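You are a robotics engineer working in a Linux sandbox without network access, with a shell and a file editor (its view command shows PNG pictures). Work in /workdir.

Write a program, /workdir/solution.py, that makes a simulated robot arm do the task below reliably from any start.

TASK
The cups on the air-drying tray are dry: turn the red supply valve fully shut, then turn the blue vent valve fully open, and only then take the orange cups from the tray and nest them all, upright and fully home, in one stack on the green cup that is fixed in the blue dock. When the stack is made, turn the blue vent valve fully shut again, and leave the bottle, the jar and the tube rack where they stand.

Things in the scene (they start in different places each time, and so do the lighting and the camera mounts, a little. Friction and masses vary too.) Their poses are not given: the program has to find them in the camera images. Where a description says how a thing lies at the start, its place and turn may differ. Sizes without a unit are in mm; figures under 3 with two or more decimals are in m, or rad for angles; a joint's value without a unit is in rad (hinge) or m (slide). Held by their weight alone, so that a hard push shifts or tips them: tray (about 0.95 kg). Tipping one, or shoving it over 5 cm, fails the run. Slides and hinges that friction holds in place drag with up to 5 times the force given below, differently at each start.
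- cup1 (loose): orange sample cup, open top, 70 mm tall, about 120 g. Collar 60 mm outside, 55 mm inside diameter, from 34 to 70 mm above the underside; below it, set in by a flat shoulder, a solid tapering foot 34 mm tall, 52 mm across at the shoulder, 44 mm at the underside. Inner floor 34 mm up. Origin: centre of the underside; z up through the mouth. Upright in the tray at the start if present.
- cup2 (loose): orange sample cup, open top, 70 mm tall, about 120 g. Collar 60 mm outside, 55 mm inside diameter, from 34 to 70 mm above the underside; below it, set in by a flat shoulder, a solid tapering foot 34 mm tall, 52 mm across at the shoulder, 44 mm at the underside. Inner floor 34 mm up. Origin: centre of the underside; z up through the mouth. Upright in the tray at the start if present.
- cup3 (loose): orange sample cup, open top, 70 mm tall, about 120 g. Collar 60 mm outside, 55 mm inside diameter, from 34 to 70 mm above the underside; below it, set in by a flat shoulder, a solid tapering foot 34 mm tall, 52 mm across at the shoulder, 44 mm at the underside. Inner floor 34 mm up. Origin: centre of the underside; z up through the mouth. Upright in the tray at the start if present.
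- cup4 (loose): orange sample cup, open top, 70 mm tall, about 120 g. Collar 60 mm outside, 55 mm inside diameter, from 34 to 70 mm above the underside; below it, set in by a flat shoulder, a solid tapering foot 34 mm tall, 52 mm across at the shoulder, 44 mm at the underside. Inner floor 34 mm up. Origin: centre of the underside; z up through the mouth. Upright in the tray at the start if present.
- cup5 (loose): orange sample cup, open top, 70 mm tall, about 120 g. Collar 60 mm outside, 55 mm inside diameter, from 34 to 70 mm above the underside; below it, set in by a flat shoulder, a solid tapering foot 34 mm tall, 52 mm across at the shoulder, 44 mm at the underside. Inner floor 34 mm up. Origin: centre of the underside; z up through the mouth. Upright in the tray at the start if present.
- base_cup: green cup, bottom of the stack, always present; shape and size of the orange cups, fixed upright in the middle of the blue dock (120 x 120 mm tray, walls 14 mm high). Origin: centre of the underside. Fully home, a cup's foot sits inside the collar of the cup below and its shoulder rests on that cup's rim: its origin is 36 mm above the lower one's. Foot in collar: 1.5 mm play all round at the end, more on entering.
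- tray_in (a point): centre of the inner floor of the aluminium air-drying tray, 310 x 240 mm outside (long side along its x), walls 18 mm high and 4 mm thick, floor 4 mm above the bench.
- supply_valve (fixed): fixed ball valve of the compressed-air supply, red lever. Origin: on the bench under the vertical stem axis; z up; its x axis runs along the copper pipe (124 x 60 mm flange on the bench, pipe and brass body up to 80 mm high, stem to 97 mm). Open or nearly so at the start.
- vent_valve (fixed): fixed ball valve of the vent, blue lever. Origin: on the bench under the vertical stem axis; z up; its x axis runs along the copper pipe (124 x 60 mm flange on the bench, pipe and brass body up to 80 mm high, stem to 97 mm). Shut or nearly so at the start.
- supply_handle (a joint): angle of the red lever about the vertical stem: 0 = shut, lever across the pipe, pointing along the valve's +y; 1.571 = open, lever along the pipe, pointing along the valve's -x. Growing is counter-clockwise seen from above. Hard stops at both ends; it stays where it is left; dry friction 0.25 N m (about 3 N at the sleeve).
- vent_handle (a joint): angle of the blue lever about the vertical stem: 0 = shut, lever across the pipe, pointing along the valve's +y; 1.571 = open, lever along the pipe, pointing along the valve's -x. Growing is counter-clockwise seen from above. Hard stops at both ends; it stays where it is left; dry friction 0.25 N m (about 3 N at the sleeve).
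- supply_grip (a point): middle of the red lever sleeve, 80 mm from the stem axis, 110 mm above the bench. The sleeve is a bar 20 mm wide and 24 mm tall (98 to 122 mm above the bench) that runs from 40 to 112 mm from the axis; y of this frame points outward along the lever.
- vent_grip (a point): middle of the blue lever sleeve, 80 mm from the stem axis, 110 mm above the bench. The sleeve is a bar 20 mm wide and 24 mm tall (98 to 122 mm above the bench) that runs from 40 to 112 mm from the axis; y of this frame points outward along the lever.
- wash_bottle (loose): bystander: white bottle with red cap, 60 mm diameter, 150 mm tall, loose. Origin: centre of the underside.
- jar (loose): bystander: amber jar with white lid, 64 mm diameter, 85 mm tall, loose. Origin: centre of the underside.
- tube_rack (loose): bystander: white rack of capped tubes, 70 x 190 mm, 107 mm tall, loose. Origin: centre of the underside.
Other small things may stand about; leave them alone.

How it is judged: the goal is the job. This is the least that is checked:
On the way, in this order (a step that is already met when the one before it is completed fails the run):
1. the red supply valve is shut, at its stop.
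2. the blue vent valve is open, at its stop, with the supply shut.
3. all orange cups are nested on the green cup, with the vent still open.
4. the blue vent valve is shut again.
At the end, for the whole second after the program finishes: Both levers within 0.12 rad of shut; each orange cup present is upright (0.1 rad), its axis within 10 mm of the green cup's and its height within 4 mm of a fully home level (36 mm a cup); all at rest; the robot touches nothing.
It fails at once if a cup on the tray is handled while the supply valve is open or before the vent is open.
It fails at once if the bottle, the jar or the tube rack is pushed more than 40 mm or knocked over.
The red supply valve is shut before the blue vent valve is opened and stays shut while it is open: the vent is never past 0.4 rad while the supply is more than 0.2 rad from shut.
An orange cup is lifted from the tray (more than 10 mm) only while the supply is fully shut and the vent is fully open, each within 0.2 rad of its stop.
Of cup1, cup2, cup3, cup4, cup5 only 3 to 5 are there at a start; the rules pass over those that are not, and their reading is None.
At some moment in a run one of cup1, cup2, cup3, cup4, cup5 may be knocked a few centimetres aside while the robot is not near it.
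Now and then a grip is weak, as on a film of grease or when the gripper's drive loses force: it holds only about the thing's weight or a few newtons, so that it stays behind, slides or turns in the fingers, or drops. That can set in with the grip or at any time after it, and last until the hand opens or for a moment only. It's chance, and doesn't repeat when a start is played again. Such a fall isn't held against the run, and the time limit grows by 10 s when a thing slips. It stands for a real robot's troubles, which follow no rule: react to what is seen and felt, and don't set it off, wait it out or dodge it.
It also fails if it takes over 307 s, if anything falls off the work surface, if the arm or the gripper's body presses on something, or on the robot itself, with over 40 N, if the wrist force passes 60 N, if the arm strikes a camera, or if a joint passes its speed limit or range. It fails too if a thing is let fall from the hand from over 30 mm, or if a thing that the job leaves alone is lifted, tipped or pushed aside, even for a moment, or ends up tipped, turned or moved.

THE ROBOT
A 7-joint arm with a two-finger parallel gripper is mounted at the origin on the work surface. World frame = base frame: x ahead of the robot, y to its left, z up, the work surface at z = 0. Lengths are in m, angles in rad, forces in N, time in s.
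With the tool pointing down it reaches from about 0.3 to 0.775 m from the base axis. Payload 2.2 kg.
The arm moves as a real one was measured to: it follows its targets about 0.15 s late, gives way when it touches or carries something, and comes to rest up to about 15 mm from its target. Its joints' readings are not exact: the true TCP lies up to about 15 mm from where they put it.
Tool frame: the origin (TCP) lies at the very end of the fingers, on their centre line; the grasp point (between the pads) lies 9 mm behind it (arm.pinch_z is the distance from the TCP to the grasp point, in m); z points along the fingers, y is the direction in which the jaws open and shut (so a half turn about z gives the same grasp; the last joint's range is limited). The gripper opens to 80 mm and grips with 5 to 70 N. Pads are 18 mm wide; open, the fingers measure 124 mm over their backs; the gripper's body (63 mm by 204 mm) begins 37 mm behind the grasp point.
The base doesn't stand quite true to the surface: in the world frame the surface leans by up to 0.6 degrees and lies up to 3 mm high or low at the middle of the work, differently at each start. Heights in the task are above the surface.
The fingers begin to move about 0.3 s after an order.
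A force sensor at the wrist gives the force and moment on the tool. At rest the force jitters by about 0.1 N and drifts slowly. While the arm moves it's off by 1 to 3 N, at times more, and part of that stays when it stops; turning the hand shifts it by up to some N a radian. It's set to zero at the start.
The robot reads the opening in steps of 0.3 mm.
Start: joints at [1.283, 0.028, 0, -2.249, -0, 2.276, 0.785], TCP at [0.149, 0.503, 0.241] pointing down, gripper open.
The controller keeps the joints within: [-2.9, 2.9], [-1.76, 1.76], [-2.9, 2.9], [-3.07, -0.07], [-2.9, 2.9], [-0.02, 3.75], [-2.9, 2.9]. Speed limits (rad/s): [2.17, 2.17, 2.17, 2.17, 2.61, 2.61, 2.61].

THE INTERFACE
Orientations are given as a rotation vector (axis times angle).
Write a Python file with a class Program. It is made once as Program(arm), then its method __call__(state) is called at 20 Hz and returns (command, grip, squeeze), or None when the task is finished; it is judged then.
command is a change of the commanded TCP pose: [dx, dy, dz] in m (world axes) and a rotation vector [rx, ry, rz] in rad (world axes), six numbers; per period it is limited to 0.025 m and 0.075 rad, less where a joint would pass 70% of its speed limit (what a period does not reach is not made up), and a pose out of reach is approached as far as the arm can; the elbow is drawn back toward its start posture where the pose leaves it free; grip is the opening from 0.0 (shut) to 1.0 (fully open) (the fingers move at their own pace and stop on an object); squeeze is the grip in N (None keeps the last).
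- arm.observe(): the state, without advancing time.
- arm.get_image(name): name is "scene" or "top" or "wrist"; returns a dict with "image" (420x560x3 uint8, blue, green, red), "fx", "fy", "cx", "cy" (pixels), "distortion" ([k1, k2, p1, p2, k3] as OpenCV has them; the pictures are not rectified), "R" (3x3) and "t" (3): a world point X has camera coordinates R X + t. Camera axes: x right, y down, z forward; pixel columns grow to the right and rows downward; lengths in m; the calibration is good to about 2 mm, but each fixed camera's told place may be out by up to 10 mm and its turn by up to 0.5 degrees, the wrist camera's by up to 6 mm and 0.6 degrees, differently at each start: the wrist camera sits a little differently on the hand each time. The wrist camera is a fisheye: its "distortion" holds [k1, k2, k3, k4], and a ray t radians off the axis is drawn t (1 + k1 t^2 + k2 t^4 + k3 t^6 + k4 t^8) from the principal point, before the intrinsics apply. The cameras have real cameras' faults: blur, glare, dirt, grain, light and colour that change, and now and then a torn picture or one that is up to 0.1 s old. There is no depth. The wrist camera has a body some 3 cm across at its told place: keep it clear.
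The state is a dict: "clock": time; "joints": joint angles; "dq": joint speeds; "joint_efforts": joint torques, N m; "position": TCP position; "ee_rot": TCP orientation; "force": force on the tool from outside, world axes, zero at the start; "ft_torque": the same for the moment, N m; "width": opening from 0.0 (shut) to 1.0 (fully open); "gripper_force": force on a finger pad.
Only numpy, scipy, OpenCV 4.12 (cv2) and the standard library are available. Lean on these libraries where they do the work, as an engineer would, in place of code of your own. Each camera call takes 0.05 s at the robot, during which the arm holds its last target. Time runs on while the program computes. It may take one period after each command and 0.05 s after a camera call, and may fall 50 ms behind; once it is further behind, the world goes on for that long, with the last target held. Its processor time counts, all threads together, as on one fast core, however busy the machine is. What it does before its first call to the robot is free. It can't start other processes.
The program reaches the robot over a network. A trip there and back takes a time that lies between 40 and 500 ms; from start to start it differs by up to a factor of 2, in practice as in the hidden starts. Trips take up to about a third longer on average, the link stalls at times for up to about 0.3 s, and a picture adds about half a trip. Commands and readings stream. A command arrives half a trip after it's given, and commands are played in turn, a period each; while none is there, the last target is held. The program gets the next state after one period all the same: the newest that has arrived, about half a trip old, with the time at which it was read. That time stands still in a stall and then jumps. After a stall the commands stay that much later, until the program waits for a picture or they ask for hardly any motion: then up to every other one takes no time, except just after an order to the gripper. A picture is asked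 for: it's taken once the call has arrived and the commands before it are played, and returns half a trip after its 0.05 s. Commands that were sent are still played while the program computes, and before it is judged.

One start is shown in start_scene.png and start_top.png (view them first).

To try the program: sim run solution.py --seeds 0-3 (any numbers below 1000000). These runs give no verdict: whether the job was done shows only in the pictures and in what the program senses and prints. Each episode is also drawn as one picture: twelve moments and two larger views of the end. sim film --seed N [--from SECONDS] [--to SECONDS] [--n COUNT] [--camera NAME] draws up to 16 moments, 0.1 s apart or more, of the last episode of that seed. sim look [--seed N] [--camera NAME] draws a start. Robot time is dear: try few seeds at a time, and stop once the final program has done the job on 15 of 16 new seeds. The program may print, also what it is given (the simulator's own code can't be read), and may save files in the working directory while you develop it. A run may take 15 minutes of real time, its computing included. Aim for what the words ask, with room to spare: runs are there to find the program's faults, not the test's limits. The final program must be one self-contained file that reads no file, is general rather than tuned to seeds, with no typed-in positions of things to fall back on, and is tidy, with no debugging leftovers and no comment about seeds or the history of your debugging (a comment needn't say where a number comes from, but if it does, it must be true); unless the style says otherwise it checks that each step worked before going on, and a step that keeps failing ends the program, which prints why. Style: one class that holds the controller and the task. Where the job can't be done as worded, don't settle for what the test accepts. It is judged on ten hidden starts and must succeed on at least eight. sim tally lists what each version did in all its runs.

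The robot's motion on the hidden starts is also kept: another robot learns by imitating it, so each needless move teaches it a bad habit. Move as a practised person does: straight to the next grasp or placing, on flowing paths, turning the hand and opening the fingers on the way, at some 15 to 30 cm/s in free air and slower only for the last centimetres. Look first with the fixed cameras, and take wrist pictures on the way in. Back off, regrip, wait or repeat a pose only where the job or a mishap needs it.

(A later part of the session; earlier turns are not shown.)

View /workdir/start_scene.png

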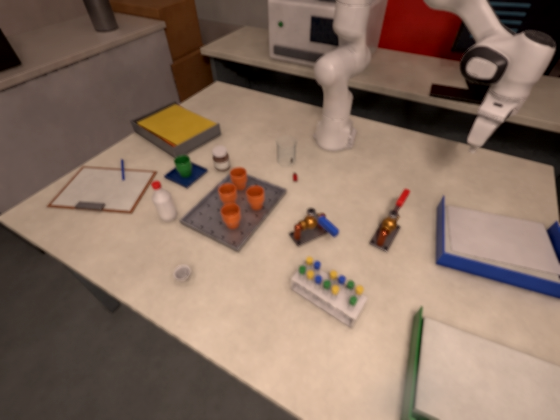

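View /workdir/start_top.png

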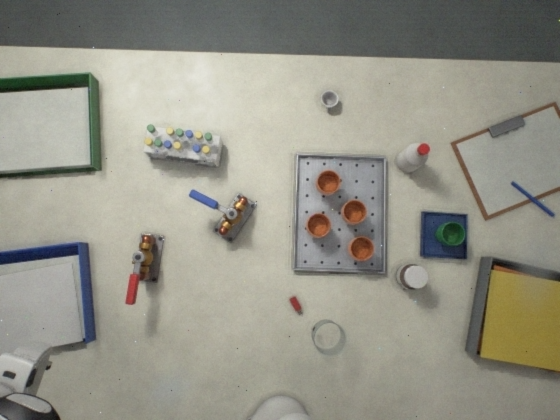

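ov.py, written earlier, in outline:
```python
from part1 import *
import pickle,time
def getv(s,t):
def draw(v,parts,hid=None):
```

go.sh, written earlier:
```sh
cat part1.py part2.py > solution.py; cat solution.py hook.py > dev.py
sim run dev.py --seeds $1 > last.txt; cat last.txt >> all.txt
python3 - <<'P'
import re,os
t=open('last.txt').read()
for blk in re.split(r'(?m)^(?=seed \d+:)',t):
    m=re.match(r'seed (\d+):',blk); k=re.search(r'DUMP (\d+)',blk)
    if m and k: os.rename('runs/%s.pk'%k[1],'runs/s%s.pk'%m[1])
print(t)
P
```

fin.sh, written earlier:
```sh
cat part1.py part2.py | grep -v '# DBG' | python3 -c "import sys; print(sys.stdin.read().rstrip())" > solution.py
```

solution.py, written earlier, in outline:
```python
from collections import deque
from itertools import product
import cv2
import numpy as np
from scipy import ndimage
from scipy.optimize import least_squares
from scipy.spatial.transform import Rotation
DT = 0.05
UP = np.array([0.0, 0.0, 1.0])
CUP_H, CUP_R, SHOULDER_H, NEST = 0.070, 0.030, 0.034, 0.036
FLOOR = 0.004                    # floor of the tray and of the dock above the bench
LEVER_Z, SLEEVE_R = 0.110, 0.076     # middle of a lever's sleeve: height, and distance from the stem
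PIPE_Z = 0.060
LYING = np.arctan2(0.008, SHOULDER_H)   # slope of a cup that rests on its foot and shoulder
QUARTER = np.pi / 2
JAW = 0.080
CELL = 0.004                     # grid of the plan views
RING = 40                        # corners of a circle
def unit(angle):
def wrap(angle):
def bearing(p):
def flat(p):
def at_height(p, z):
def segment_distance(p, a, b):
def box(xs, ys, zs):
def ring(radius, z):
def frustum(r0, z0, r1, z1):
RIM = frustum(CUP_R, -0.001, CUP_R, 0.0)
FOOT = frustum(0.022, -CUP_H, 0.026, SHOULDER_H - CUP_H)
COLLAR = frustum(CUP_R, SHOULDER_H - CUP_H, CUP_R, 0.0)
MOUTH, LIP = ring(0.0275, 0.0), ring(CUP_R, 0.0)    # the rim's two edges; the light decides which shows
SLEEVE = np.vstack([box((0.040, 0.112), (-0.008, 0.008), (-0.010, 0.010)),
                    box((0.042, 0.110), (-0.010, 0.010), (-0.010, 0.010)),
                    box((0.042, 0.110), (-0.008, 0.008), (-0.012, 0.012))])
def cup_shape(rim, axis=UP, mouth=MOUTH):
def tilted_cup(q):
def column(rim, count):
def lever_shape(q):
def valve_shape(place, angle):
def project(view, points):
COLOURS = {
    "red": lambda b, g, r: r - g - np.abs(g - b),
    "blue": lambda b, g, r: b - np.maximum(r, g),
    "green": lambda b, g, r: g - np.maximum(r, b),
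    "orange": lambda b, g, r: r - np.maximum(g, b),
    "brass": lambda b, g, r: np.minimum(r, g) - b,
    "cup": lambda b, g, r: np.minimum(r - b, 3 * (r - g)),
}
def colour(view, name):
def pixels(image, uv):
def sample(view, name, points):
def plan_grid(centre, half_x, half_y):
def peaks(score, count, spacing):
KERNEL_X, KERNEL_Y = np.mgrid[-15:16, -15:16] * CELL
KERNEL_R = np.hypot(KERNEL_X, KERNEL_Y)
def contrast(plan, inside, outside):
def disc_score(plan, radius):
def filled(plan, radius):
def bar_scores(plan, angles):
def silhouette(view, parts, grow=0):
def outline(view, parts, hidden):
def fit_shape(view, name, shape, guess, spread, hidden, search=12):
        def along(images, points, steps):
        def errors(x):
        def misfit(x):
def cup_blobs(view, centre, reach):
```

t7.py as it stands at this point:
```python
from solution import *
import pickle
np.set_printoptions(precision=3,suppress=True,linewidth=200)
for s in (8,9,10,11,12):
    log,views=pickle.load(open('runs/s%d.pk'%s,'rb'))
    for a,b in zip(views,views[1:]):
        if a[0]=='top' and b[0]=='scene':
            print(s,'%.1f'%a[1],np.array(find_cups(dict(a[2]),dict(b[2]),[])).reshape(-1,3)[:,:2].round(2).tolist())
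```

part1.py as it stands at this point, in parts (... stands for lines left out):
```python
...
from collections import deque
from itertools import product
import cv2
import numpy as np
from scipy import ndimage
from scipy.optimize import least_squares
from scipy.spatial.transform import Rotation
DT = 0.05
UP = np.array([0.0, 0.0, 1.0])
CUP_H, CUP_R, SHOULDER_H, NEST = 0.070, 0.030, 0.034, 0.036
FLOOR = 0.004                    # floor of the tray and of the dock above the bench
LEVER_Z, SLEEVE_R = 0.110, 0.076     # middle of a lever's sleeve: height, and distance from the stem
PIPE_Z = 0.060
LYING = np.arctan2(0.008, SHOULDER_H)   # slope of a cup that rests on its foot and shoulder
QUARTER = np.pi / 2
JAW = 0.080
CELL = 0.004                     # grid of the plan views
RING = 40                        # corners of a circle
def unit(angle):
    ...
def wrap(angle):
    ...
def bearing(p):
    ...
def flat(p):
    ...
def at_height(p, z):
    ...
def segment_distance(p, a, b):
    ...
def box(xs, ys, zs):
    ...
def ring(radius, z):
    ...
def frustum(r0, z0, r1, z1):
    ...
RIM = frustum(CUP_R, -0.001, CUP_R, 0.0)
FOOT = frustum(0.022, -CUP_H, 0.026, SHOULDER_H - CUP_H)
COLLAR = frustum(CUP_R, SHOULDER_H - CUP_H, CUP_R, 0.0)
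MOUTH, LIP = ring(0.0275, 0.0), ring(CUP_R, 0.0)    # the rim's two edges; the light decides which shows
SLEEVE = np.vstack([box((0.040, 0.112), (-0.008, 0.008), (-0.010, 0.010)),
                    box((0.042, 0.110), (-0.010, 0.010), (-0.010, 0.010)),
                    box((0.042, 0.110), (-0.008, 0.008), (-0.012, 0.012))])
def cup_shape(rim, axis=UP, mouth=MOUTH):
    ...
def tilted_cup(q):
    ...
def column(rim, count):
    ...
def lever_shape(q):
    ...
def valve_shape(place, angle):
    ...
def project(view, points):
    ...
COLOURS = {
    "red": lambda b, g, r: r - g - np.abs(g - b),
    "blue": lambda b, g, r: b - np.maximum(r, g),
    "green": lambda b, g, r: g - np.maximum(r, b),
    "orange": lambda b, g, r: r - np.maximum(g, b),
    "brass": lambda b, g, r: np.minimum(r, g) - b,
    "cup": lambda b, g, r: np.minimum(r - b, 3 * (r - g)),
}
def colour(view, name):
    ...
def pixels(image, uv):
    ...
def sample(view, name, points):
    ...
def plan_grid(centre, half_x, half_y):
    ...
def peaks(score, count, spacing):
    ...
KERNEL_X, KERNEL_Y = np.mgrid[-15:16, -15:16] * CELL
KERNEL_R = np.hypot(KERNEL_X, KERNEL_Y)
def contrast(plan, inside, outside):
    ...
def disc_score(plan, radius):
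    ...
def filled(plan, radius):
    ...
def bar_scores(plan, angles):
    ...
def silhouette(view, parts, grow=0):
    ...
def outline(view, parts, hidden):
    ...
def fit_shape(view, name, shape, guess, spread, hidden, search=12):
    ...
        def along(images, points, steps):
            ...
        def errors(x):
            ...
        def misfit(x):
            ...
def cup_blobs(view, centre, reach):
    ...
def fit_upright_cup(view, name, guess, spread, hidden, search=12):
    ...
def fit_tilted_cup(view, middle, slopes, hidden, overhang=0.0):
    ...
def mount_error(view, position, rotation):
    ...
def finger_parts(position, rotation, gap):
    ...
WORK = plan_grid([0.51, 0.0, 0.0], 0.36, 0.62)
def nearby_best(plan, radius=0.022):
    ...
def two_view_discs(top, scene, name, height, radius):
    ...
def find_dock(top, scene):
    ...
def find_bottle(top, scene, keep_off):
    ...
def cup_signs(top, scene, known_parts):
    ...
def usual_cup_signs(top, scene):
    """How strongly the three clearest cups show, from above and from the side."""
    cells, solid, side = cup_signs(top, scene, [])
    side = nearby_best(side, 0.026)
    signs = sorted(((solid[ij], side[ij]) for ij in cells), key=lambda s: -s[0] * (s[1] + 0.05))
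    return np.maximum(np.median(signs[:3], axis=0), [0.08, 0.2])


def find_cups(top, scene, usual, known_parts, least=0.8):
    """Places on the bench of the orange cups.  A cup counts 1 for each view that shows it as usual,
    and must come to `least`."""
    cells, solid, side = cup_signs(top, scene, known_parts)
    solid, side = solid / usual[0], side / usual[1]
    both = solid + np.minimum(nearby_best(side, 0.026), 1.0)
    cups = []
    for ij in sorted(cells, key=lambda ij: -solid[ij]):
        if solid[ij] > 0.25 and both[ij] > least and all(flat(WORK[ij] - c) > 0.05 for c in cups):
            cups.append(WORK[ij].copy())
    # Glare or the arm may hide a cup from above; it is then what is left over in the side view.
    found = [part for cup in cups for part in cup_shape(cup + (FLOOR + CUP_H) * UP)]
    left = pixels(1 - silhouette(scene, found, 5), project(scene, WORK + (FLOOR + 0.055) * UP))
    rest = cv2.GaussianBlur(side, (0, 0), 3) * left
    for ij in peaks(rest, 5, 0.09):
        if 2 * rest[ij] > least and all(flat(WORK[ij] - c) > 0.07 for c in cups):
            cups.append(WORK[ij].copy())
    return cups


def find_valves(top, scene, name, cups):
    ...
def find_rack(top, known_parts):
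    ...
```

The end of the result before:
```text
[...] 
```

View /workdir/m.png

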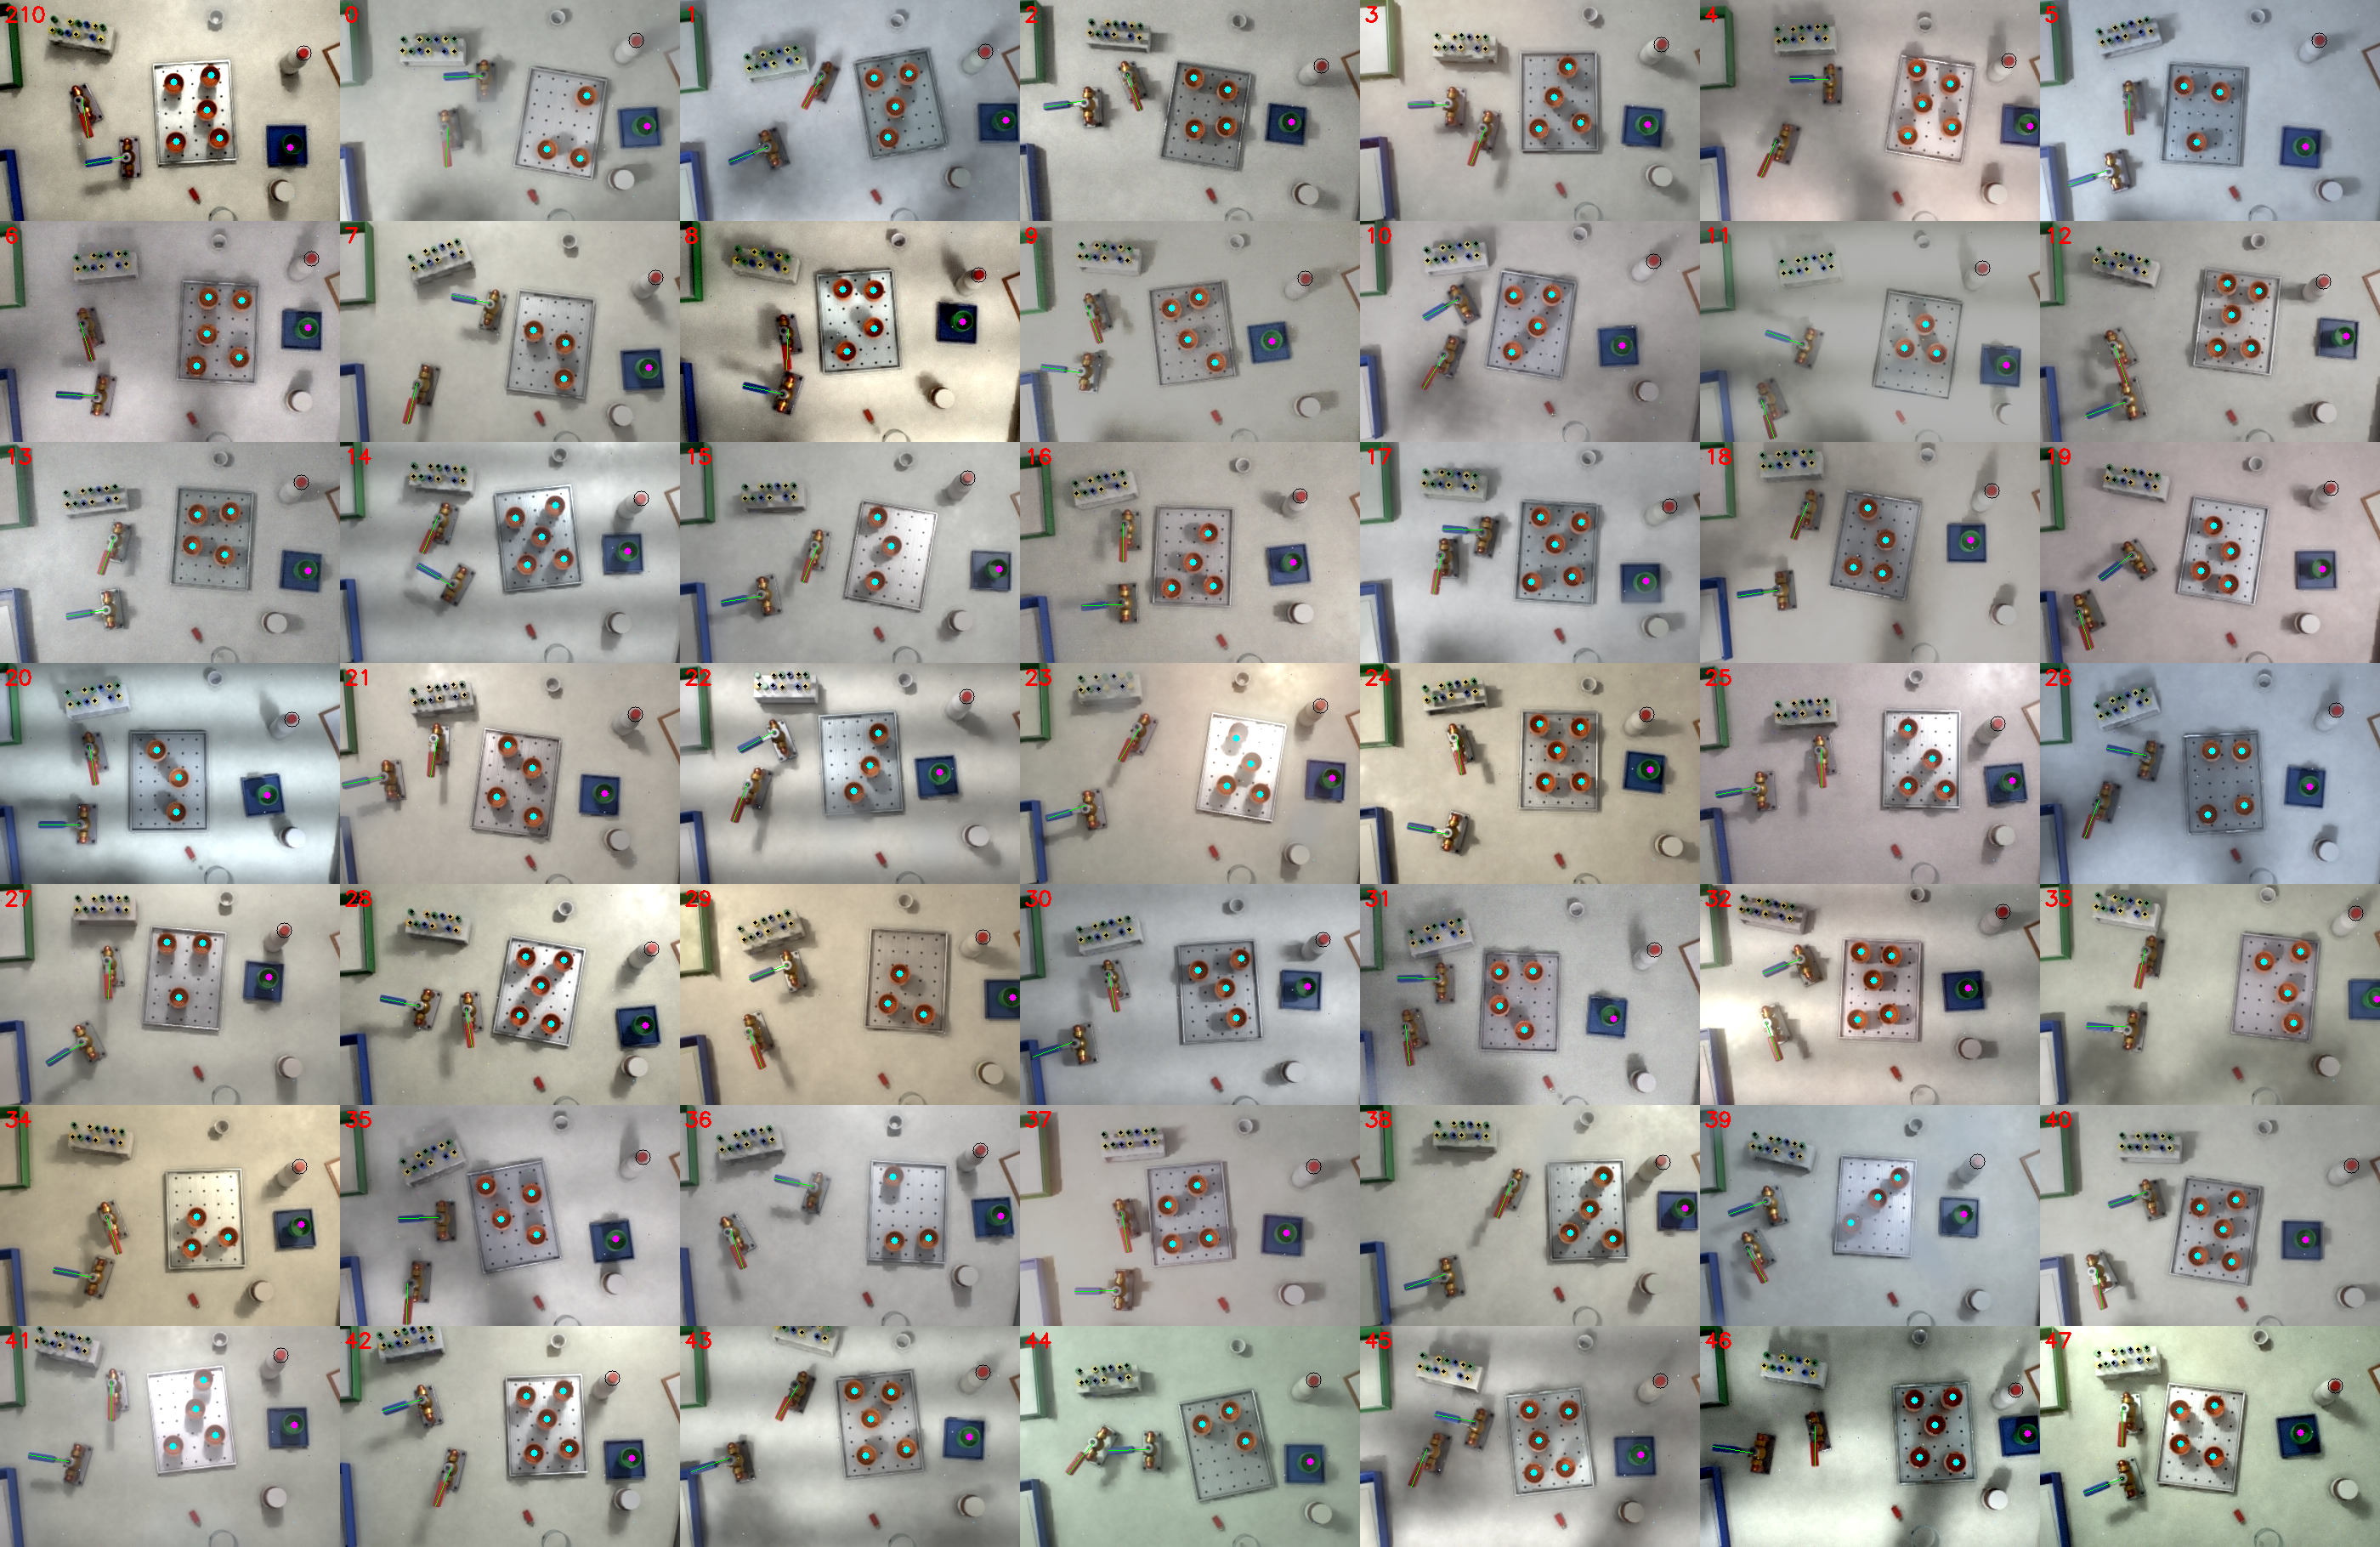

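```bash
cd /workdir && sed -i 's/known_parts, least=0.8):/known_parts, least=0.7):/' part1.py && bash fin.sh && cat > t7.py <<'P'
from solution import *
import pickle
class A:
    def __init__(s,d): s.d=d
    def get_image(s,n): return s.d[n]
    def observe(s): return {'clock':0}
for s in (1,8,9,10,102):
    log,views=pickle.load(open('runs/s%d.pk'%s,'rb'))
    P=[(a[1],dict(a[2]),dict(b[2])) for a,b in zip(views,views[1:]) if a[0]=='top' and b[0]=='scene']
    p=Program(A({'top':P[0][1],'scene':P[0][2]})); p.state={'clock':0}; p.path=deque([0]); p.say=lambda t:0; p.survey(); p.supply['angle']-=1.47; p.vent['angle']+=1.52
    txt='%d total %d:'%(s,p.total)
    for t,T,S in P[1:]:
        if t>18: p.stacked+=1
        if s==102 and 37<t<39 or s==102 and 47<t<48.5: p.stacked-=1
        stack = column(p.dock + (FLOOR + CUP_H + p.stacked * NEST) * UP, p.stacked)
        c=find_cups(T,S,p.usual_signs,[stack]+p.valve_parts()); n=[x for x in c if flat(x-p.regions[0][0])<.3]
        txt+='  t%.0f left %d seen %d%s'%(t,p.total-p.stacked,len(n),[np.round(x[:2],2).tolist() for x in c if flat(x-p.regions[0][0])>=.3] or '')
    print(txt)
P
python3 t7.py; bash go.sh 210,44,46 "" | grep -v "enter off\|seat\|grip 0\|is nested" | cut -c1-130; bash fin.sh
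```

```text
1 total 4:  t14 left 4 seen 4  t23 left 3 seen 3  t31 left 2 seen 2  t39 left 1 seen 1  t48 left 0 seen 0
8 total 4:  t22 left 3 seen 3  t30 left 2 seen 2  t38 left 1 seen 1  t47 left 0 seen 0
9 total 4:  t21 left 3 seen 3  t28 left 2 seen 2  t36 left 1 seen 1  t44 left 0 seen 0
10 total 4:  t20 left 3 seen 3  t27 left 2 seen 2  t35 left 1 seen 1  t44 left 0 seen 0
102 total 5:  t14 left 5 seen 5  t24 left 4 seen 4  t32 left 3 seen 3  t38 left 3 seen 3  t45 left 2 seen 2  t47 left 2 seen 2  t56 left 1 seen 1  t66 left 0 seen 0
seed 210: ran (68.98 s, 1.73 s of it while the program computed)
  peaks (forces smoothed over 0.04 s; joint_speed as a share of its limit): {'wrist_N': 16.75, 'joint_speed': 0.57}
  printed:
       0.5 s  5 cups on the tray
       3.5 s  lever fit [0.5923 0.2908 0.1079 3.4305] [ 0.0075  0.0216 -0.0021] 1.00
       7.1 s  turned 1.36 drag 12.2 22.0 felt True r 0.089
       7.9 s  after: [-0.0031 -0.0033  0.0021] 2.039 hand 2.069 share 1.00
       7.9 s  supply valve shut: at its stop after 1.39 rad
       9.5 s  lever fit [0.4221 0.1564 0.1101 1.702 ] [-0.0046 -0.0144  0.0022] 1.00
      12.9 s  turned 1.44 drag 6.7 20.1 felt True r 0.085
      13.7 s  after: [ 0.0032  0.0043 -0.    ] 3.186 hand 3.139 share 0.94
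      13.7 s  vent valve open: at its stop after 1.48 rad
      15.9 s  cup fit [ 0.4723 -0.1105  0.076 ] [-0.0006  0.0062  0.0019] 0.86
      19.3 s  held [ 0.0012  0.     -0.0233  0.0023] -> [-0.0005 -0.0001 -0.0251  0.0045] 1.00
      19.3 s  stack fit [ 0.4556 -0.3339  0.0774] [ 0.0153 -0.0154  0.0014] 0.50
      20.1 s  the cup is not home; looking again
      20.6 s  held [-0.0005 -0.0001 -0.0251  0.0045] -> [-0.0005 -0.0001 -0.0251  0.0026] 0.99
      20.6 s  stack fit [ 0.4542 -0.3321  0.0781] [-0.0013  0.0018  0.0007] 0.39
      21.4 s  the cup is not home; looking again
      21.9 s  held [-0.0005 -0.0001 -0.0251  0.0026] -> [-0.0005 -0.0001 -0.0251  0.0026] 0.97
      21.9 s  stack fit [ 0.4543 -0.3326  0.0783] [-0.0012  0.0013  0.0009] 0.44
      24.0 s  placed fit [-0.0064  0.0056  0.0019] 0.94
      26.2 s  cup fit [ 0.5566 -0.0797  0.0783] [ 0.0003 -0.0052  0.0023] 0.86
      29.7 s  held [ 0.0009  0.     -0.0249 -0.0009] -> [-0.0001  0.     -0.0247  0.004 ] 1.00
      29.7 s  stack fit [ 0.4437 -0.3259  0.1149] [-0.0054  0.0024 -0.0004] 0.85
      32.3 s  placed fit [0.0021 0.0005 0.0006] 0.99
      34.7 s  cup fit [ 0.6565 -0.0935  0.0812] [-0.0041  0.0022  0.0029] 0.85
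      38.4 s  held [ 0.0016  0.     -0.0239 -0.0036] -> [-0.0002  0.     -0.0221 -0.0005] 0.97
      38.4 s  stack fit [ 0.4406 -0.3239  0.1513] [-0.0052  0.0015 -0.0003] 0.81
      40.8 s  placed fit [0.0026 0.     0.0007] 0.99
      43.1 s  cup fit [0.4645 0.0138 0.0734] [ 0.004  -0.0007 -0.0078] 0.94
      47.1 s  held [ 0.0013  0.     -0.0238  0.0013] -> [ 0.0009 -0.0001 -0.026   0.0018] 1.00
      47.1 s  stack fit [ 0.4384 -0.3223  0.1878] [-0.0048  0.0015 -0.0002] 0.81
      47.9 s  the cup is not home; looking again
      48.5 s  held [ 0.0009 -0.0001 -0.026   0.0018] -> [ 0.0008 -0.0002 -0.0262 -0.0025] 0.98
      48.5 s  stack fit [ 0.4409 -0.323   0.186 ] [ 0.0025 -0.0007 -0.0017] 0.82
      50.7 s  placed fit [0.0012 0.0001 0.0013] 0.92
      53.4 s  cup fit [0.6385 0.0155 0.0792] [-0.002  -0.0023  0.0058] 0.83
      57.4 s  held [ 0.0011  0.     -0.0239 -0.0058] -> [ 0.     -0.0002 -0.023  -0.0023] 0.95
      57.4 s  stack fit [ 0.4367 -0.3214  0.223 ] [-0.0054  0.0015 -0.0003] 0.75
      59.6 s  placed fit [ 0.0036 -0.0003  0.0005] 0.97
      62.5 s  lever fit [0.4246 0.158  0.1099 3.1839] [ 0.0025  0.0016 -0.0002] 0.98
      66.0 s  turned 1.54 drag 6.3 18.1 felt True r 0.088
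      66.7 s  after: [-0.0034 -0.003  -0.001 ] 1.615 hand 1.644 share 1.00
      66.7 s  vent valve shut: at its stop after 1.57 rad
      67.6 s  done: 5 cups nested, both valves shut
    DUMP 91628183
seed 44: ran (48.61 s, 1.65 s of it while the program computed)
  peaks (forces smoothed over 0.04 s; joint_speed as a share of its limit): {'wrist_N': 20.01, 'joint_speed': 0.54}
  printed:
       0.6 s  3 cups on the tray
       3.3 s  lever fit [0.554  0.3161 0.1092 2.465 ] [ 0.0058 -0.0031 -0.0008] 1.00
       6.8 s  turned 1.37 drag 6.0 20.2 felt True r 0.087
       7.7 s  after: [-0.0054  0.0035  0.0032] 1.042 hand 1.100 share 0.89
       7.7 s  supply valve shut: at its stop after 1.42 rad
       9.3 s  lever fit [0.5271 0.1563 0.1078 1.6249] [-0.0047 -0.0046 -0.0014] 0.96
      12.8 s  turned 1.39 drag 13.2 27.8 felt True r 0.081
      13.6 s  after: [0.0047 0.0058 0.    ] 3.086 hand 3.017 share 0.93
      13.6 s  vent valve open: at its stop after 1.46 rad
      15.8 s  cup fit [ 0.5444 -0.1269  0.081 ] [-0.0067  0.0008  0.0092] 1.00
      19.2 s  held [ 0.0007  0.     -0.0231  0.0003] -> [ 0.0002 -0.0004 -0.0209  0.0199] 0.97
      19.2 s  stack fit [ 0.4743 -0.3159  0.0791] [-0.0022 -0.001  -0.002 ] 0.65
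      21.4 s  placed fit [-0.0024  0.0022  0.0015] 0.96
      23.5 s  cup fit [ 0.6365 -0.0855  0.0818] [ 0.0001 -0.0026  0.0008] 0.95
      27.1 s  held [ 0.0007  0.     -0.0231  0.0003] -> [ 0.0012 -0.0002 -0.0214  0.0158] 0.99
      27.1 s  stack fit [ 0.4712 -0.3152  0.1165] [-0.0007 -0.0015 -0.    ] 1.00
      30.0 s  placed fit [-0.0001  0.0013  0.0002] 0.97
      32.4 s  cup fit [0.5995 0.0016 0.0796] [ 0.003   0.0031 -0.0022] 0.94
      36.4 s  held [ 0.0016  0.     -0.0234 -0.0018] -> [ 0.0023 -0.0003 -0.0222  0.0151] 0.97
      36.4 s  stack fit [ 0.471  -0.314   0.1528] [-0.0007 -0.0017  0.    ] 1.00
      39.0 s  placed fit [-0.0005  0.0011 -0.0001] 0.93
      41.9 s  lever fit [0.5334 0.1575 0.1062 3.0684] [ 0.0063  0.0012 -0.0016] 0.98
      45.4 s  turned 1.50 drag 11.9 23.7 felt True r 0.087
      46.4 s  after: [-0.008   0.0007  0.0025] 1.501 hand 1.569 share 0.79
      46.4 s  vent valve shut: at its stop after 1.57 rad
      47.2 s  done: 3 cups nested, both valves shut
    DUMP 33526829
seed 46: ran (70.78 s, 1.21 s of it while the program computed)
  peaks (forces smoothed over 0.04 s; joint_speed as a share of its limit): {'wrist_N': 15.24, 'joint_speed': 0.56}
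  printed:
       0.5 s  5 cups on the tray
       3.5 s  lever fit [0.5609 0.2044 0.1082 3.1848] [ 0.0029  0.0044 -0.0018] 1.00
       7.0 s  turned 1.39 drag 9.5 21.2 felt True r 0.090
       7.8 s  after: [-0.0037 -0.0018  0.0009] 1.770 hand 1.794 share 0.98
       7.8 s  supply valve shut: at its stop after 1.41 rad
       9.4 s  lever fit [0.4908 0.375  0.1093 1.4432] [ 0.003  -0.0065  0.0011] 1.00
      13.0 s  turned 1.47 drag 6.2 18.3 felt True r 0.081
      13.9 s  after: [0.0041 0.0038 0.0019] 2.962 hand 2.911 share 0.98
      13.9 s  vent valve open: at its stop after 1.52 rad
      17.2 s  cup fit [ 0.4525 -0.2111  0.0801] [-0.0075  0.003   0.0069] 0.83
      20.7 s  held [ 0.0007  0.     -0.0234 -0.0045] -> [-0.0002 -0.0004 -0.0217 -0.0026] 0.97
      20.7 s  stack fit [ 0.5255 -0.4359  0.0815] [-0.011  -0.0087  0.0014] 0.61
      21.4 s  the cup is not home; looking again
      22.0 s  held [-0.0002 -0.0004 -0.0217 -0.0026] -> [-0.0003 -0.0004 -0.0215 -0.0034] 0.99
      22.0 s  stack fit [ 0.5266 -0.4363  0.0832] [ 0.0011 -0.0004  0.0017] 0.53
      22.9 s  the cup is not home; looking again
      23.5 s  held [-0.0003 -0.0004 -0.0215 -0.0034] -> [-0.0004 -0.0004 -0.0214 -0.003 ] 1.00
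      23.5 s  stack fit [ 0.5267 -0.4362  0.0832] [ 0.0011 -0.0004  0.0017] 0.61
      25.6 s  placed fit [ 0.0034  0.0069 -0.0001] 0.98
      27.9 s  cup fit [ 0.646  -0.2099  0.0822] [-0.0025 -0.0028  0.002 ] 0.91
      31.3 s  held [ 0.0011  0.     -0.0244  0.0009] -> [ 0.0012 -0.0003 -0.0232  0.0079] 0.97
      31.3 s  stack fit [ 0.528  -0.4295  0.1189] [-0.0021 -0.0002 -0.0002] 0.94
      34.0 s  placed fit [ 0.0007  0.0012 -0.0001] 0.95
      36.2 s  cup fit [ 0.565  -0.1556  0.0814] [ 0.003  -0.0017 -0.0008] 0.96
      39.9 s  held [ 0.      0.     -0.0234 -0.0033] -> [-0.0004 -0.0003 -0.0214  0.0015] 0.88
      39.9 s  stack fit [ 0.5291 -0.4283  0.1547] [-0.0017 -0.0001 -0.0003] 0.86
      42.4 s  placed fit [0.0009 0.0014 0.0001] 0.98
      44.7 s  cup fit [ 0.4678 -0.1049  0.0794] [ 0.0028  0.0027 -0.002 ] 0.97
      48.9 s  held [ 0.0005  0.     -0.0222 -0.002 ] -> [ 0.0005 -0.0004 -0.0205 -0.0011] 0.93
      48.9 s  stack fit [ 0.53   -0.4269  0.1908] [-0.0016 -0.0002 -0.0003] 0.94
      50.9 s  placed fit [ 0.0005  0.001  -0.    ] 0.97
      53.4 s  cup fit [ 0.6413 -0.0952  0.0811] [-0.0024 -0.0023  0.0017] 0.94
      57.4 s  held [-0.0002  0.     -0.0232 -0.0051] -> [ 0.0008 -0.0004 -0.0223 -0.0037] 0.95
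      57.4 s  stack fit [ 0.5317 -0.4247  0.2268] [-0.0004  0.001  -0.0003] 0.78
      60.0 s  placed fit [0.0008 0.0015 0.0001] 0.97
      64.2 s  lever fit [0.4968 0.375  0.1075 2.9595] [ 0.0061 -0.     -0.0018] 1.00
      67.7 s  turned 1.51 drag 7.0 21.0 felt True r 0.087
      68.5 s  after: [-0.0094 -0.0018 -0.0034] 1.389 hand 1.450 share 0.95
      68.5 s  vent valve shut: at its stop after 1.57 rad
      69.4 s  done: 5 cups nested, both valves shut
    DUMP 89254195
seed 44 drawn, picture: /workdir/pics/film_88_44.png
seed 46 drawn, picture: /workdir/pics/film_88_46.png
seed 210 drawn, picture: /workdir/pics/film_88_210.png
3 run
```

```bash
cd /workdir && cat > o8.py <<'P'
from solution import *
from ov import getv,grid
import pickle
np.set_printoptions(precision=1,suppress=True,linewidth=200)
out=[]
for s,t,true in ((210,19.3,[.4479,-.327,.0802]),(46,20.7,[.5301,-.4293,.0831]),(44,19.2,[.4719,-.3137,.0806]),(102,22.3,[.5801,-.2854,.075])):
    v=getv(s,t); true=np.array(true); pos,R=v['hand']; p=Program(None); p.held=np.array([0,0,-.023,0.]); cup=p.fit_held(v,True); hid=v['hidden']|silhouette(v,cup,3)
    q,sh=fit_shape(v,'green',cup_shape,at_height(pos,true[2]-.003),[.01,.01,.003],hid,22); print(s,(q-true)*1e3,sh)
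    o=cv2.resize(v['image'],None,fx=4,fy=4,interpolation=cv2.INTER_CUBIC); c=(project(v,true-.015*UP)*4).astype(int)
    for x,col in((q,(255,255,0)),(true,(0,0,255))):
        w,n,m=outline(v,cup_shape(x),hid)
        for u in w@project(v,np.vstack(cup_shape(x))): cv2.circle(o,(int(u[0]*4+2),int(u[1]*4+2)),2,col,-1)
    g=cv2.cvtColor(cv2.resize(np.clip(colour(v,'green')*1000,0,255).astype(np.uint8),None,fx=4,fy=4),8)
    out+=[x[c[1]-220:c[1]+220,c[0]-220:c[0]+220] for x in(o,g)]
grid(out)
P
python3 o8.py
```

View /workdir/m.png

```text
210 [ 6.8 -6.5 -1.9] 0.5428571428571428
46 [-4.8 -6.5 -1.8] 0.5918367346938775
44 [ 2.6 -2.4 -3.3] 0.6862745098039216
102 [ 3.5 -4.1 -2. ] 0.7021276595744681
```

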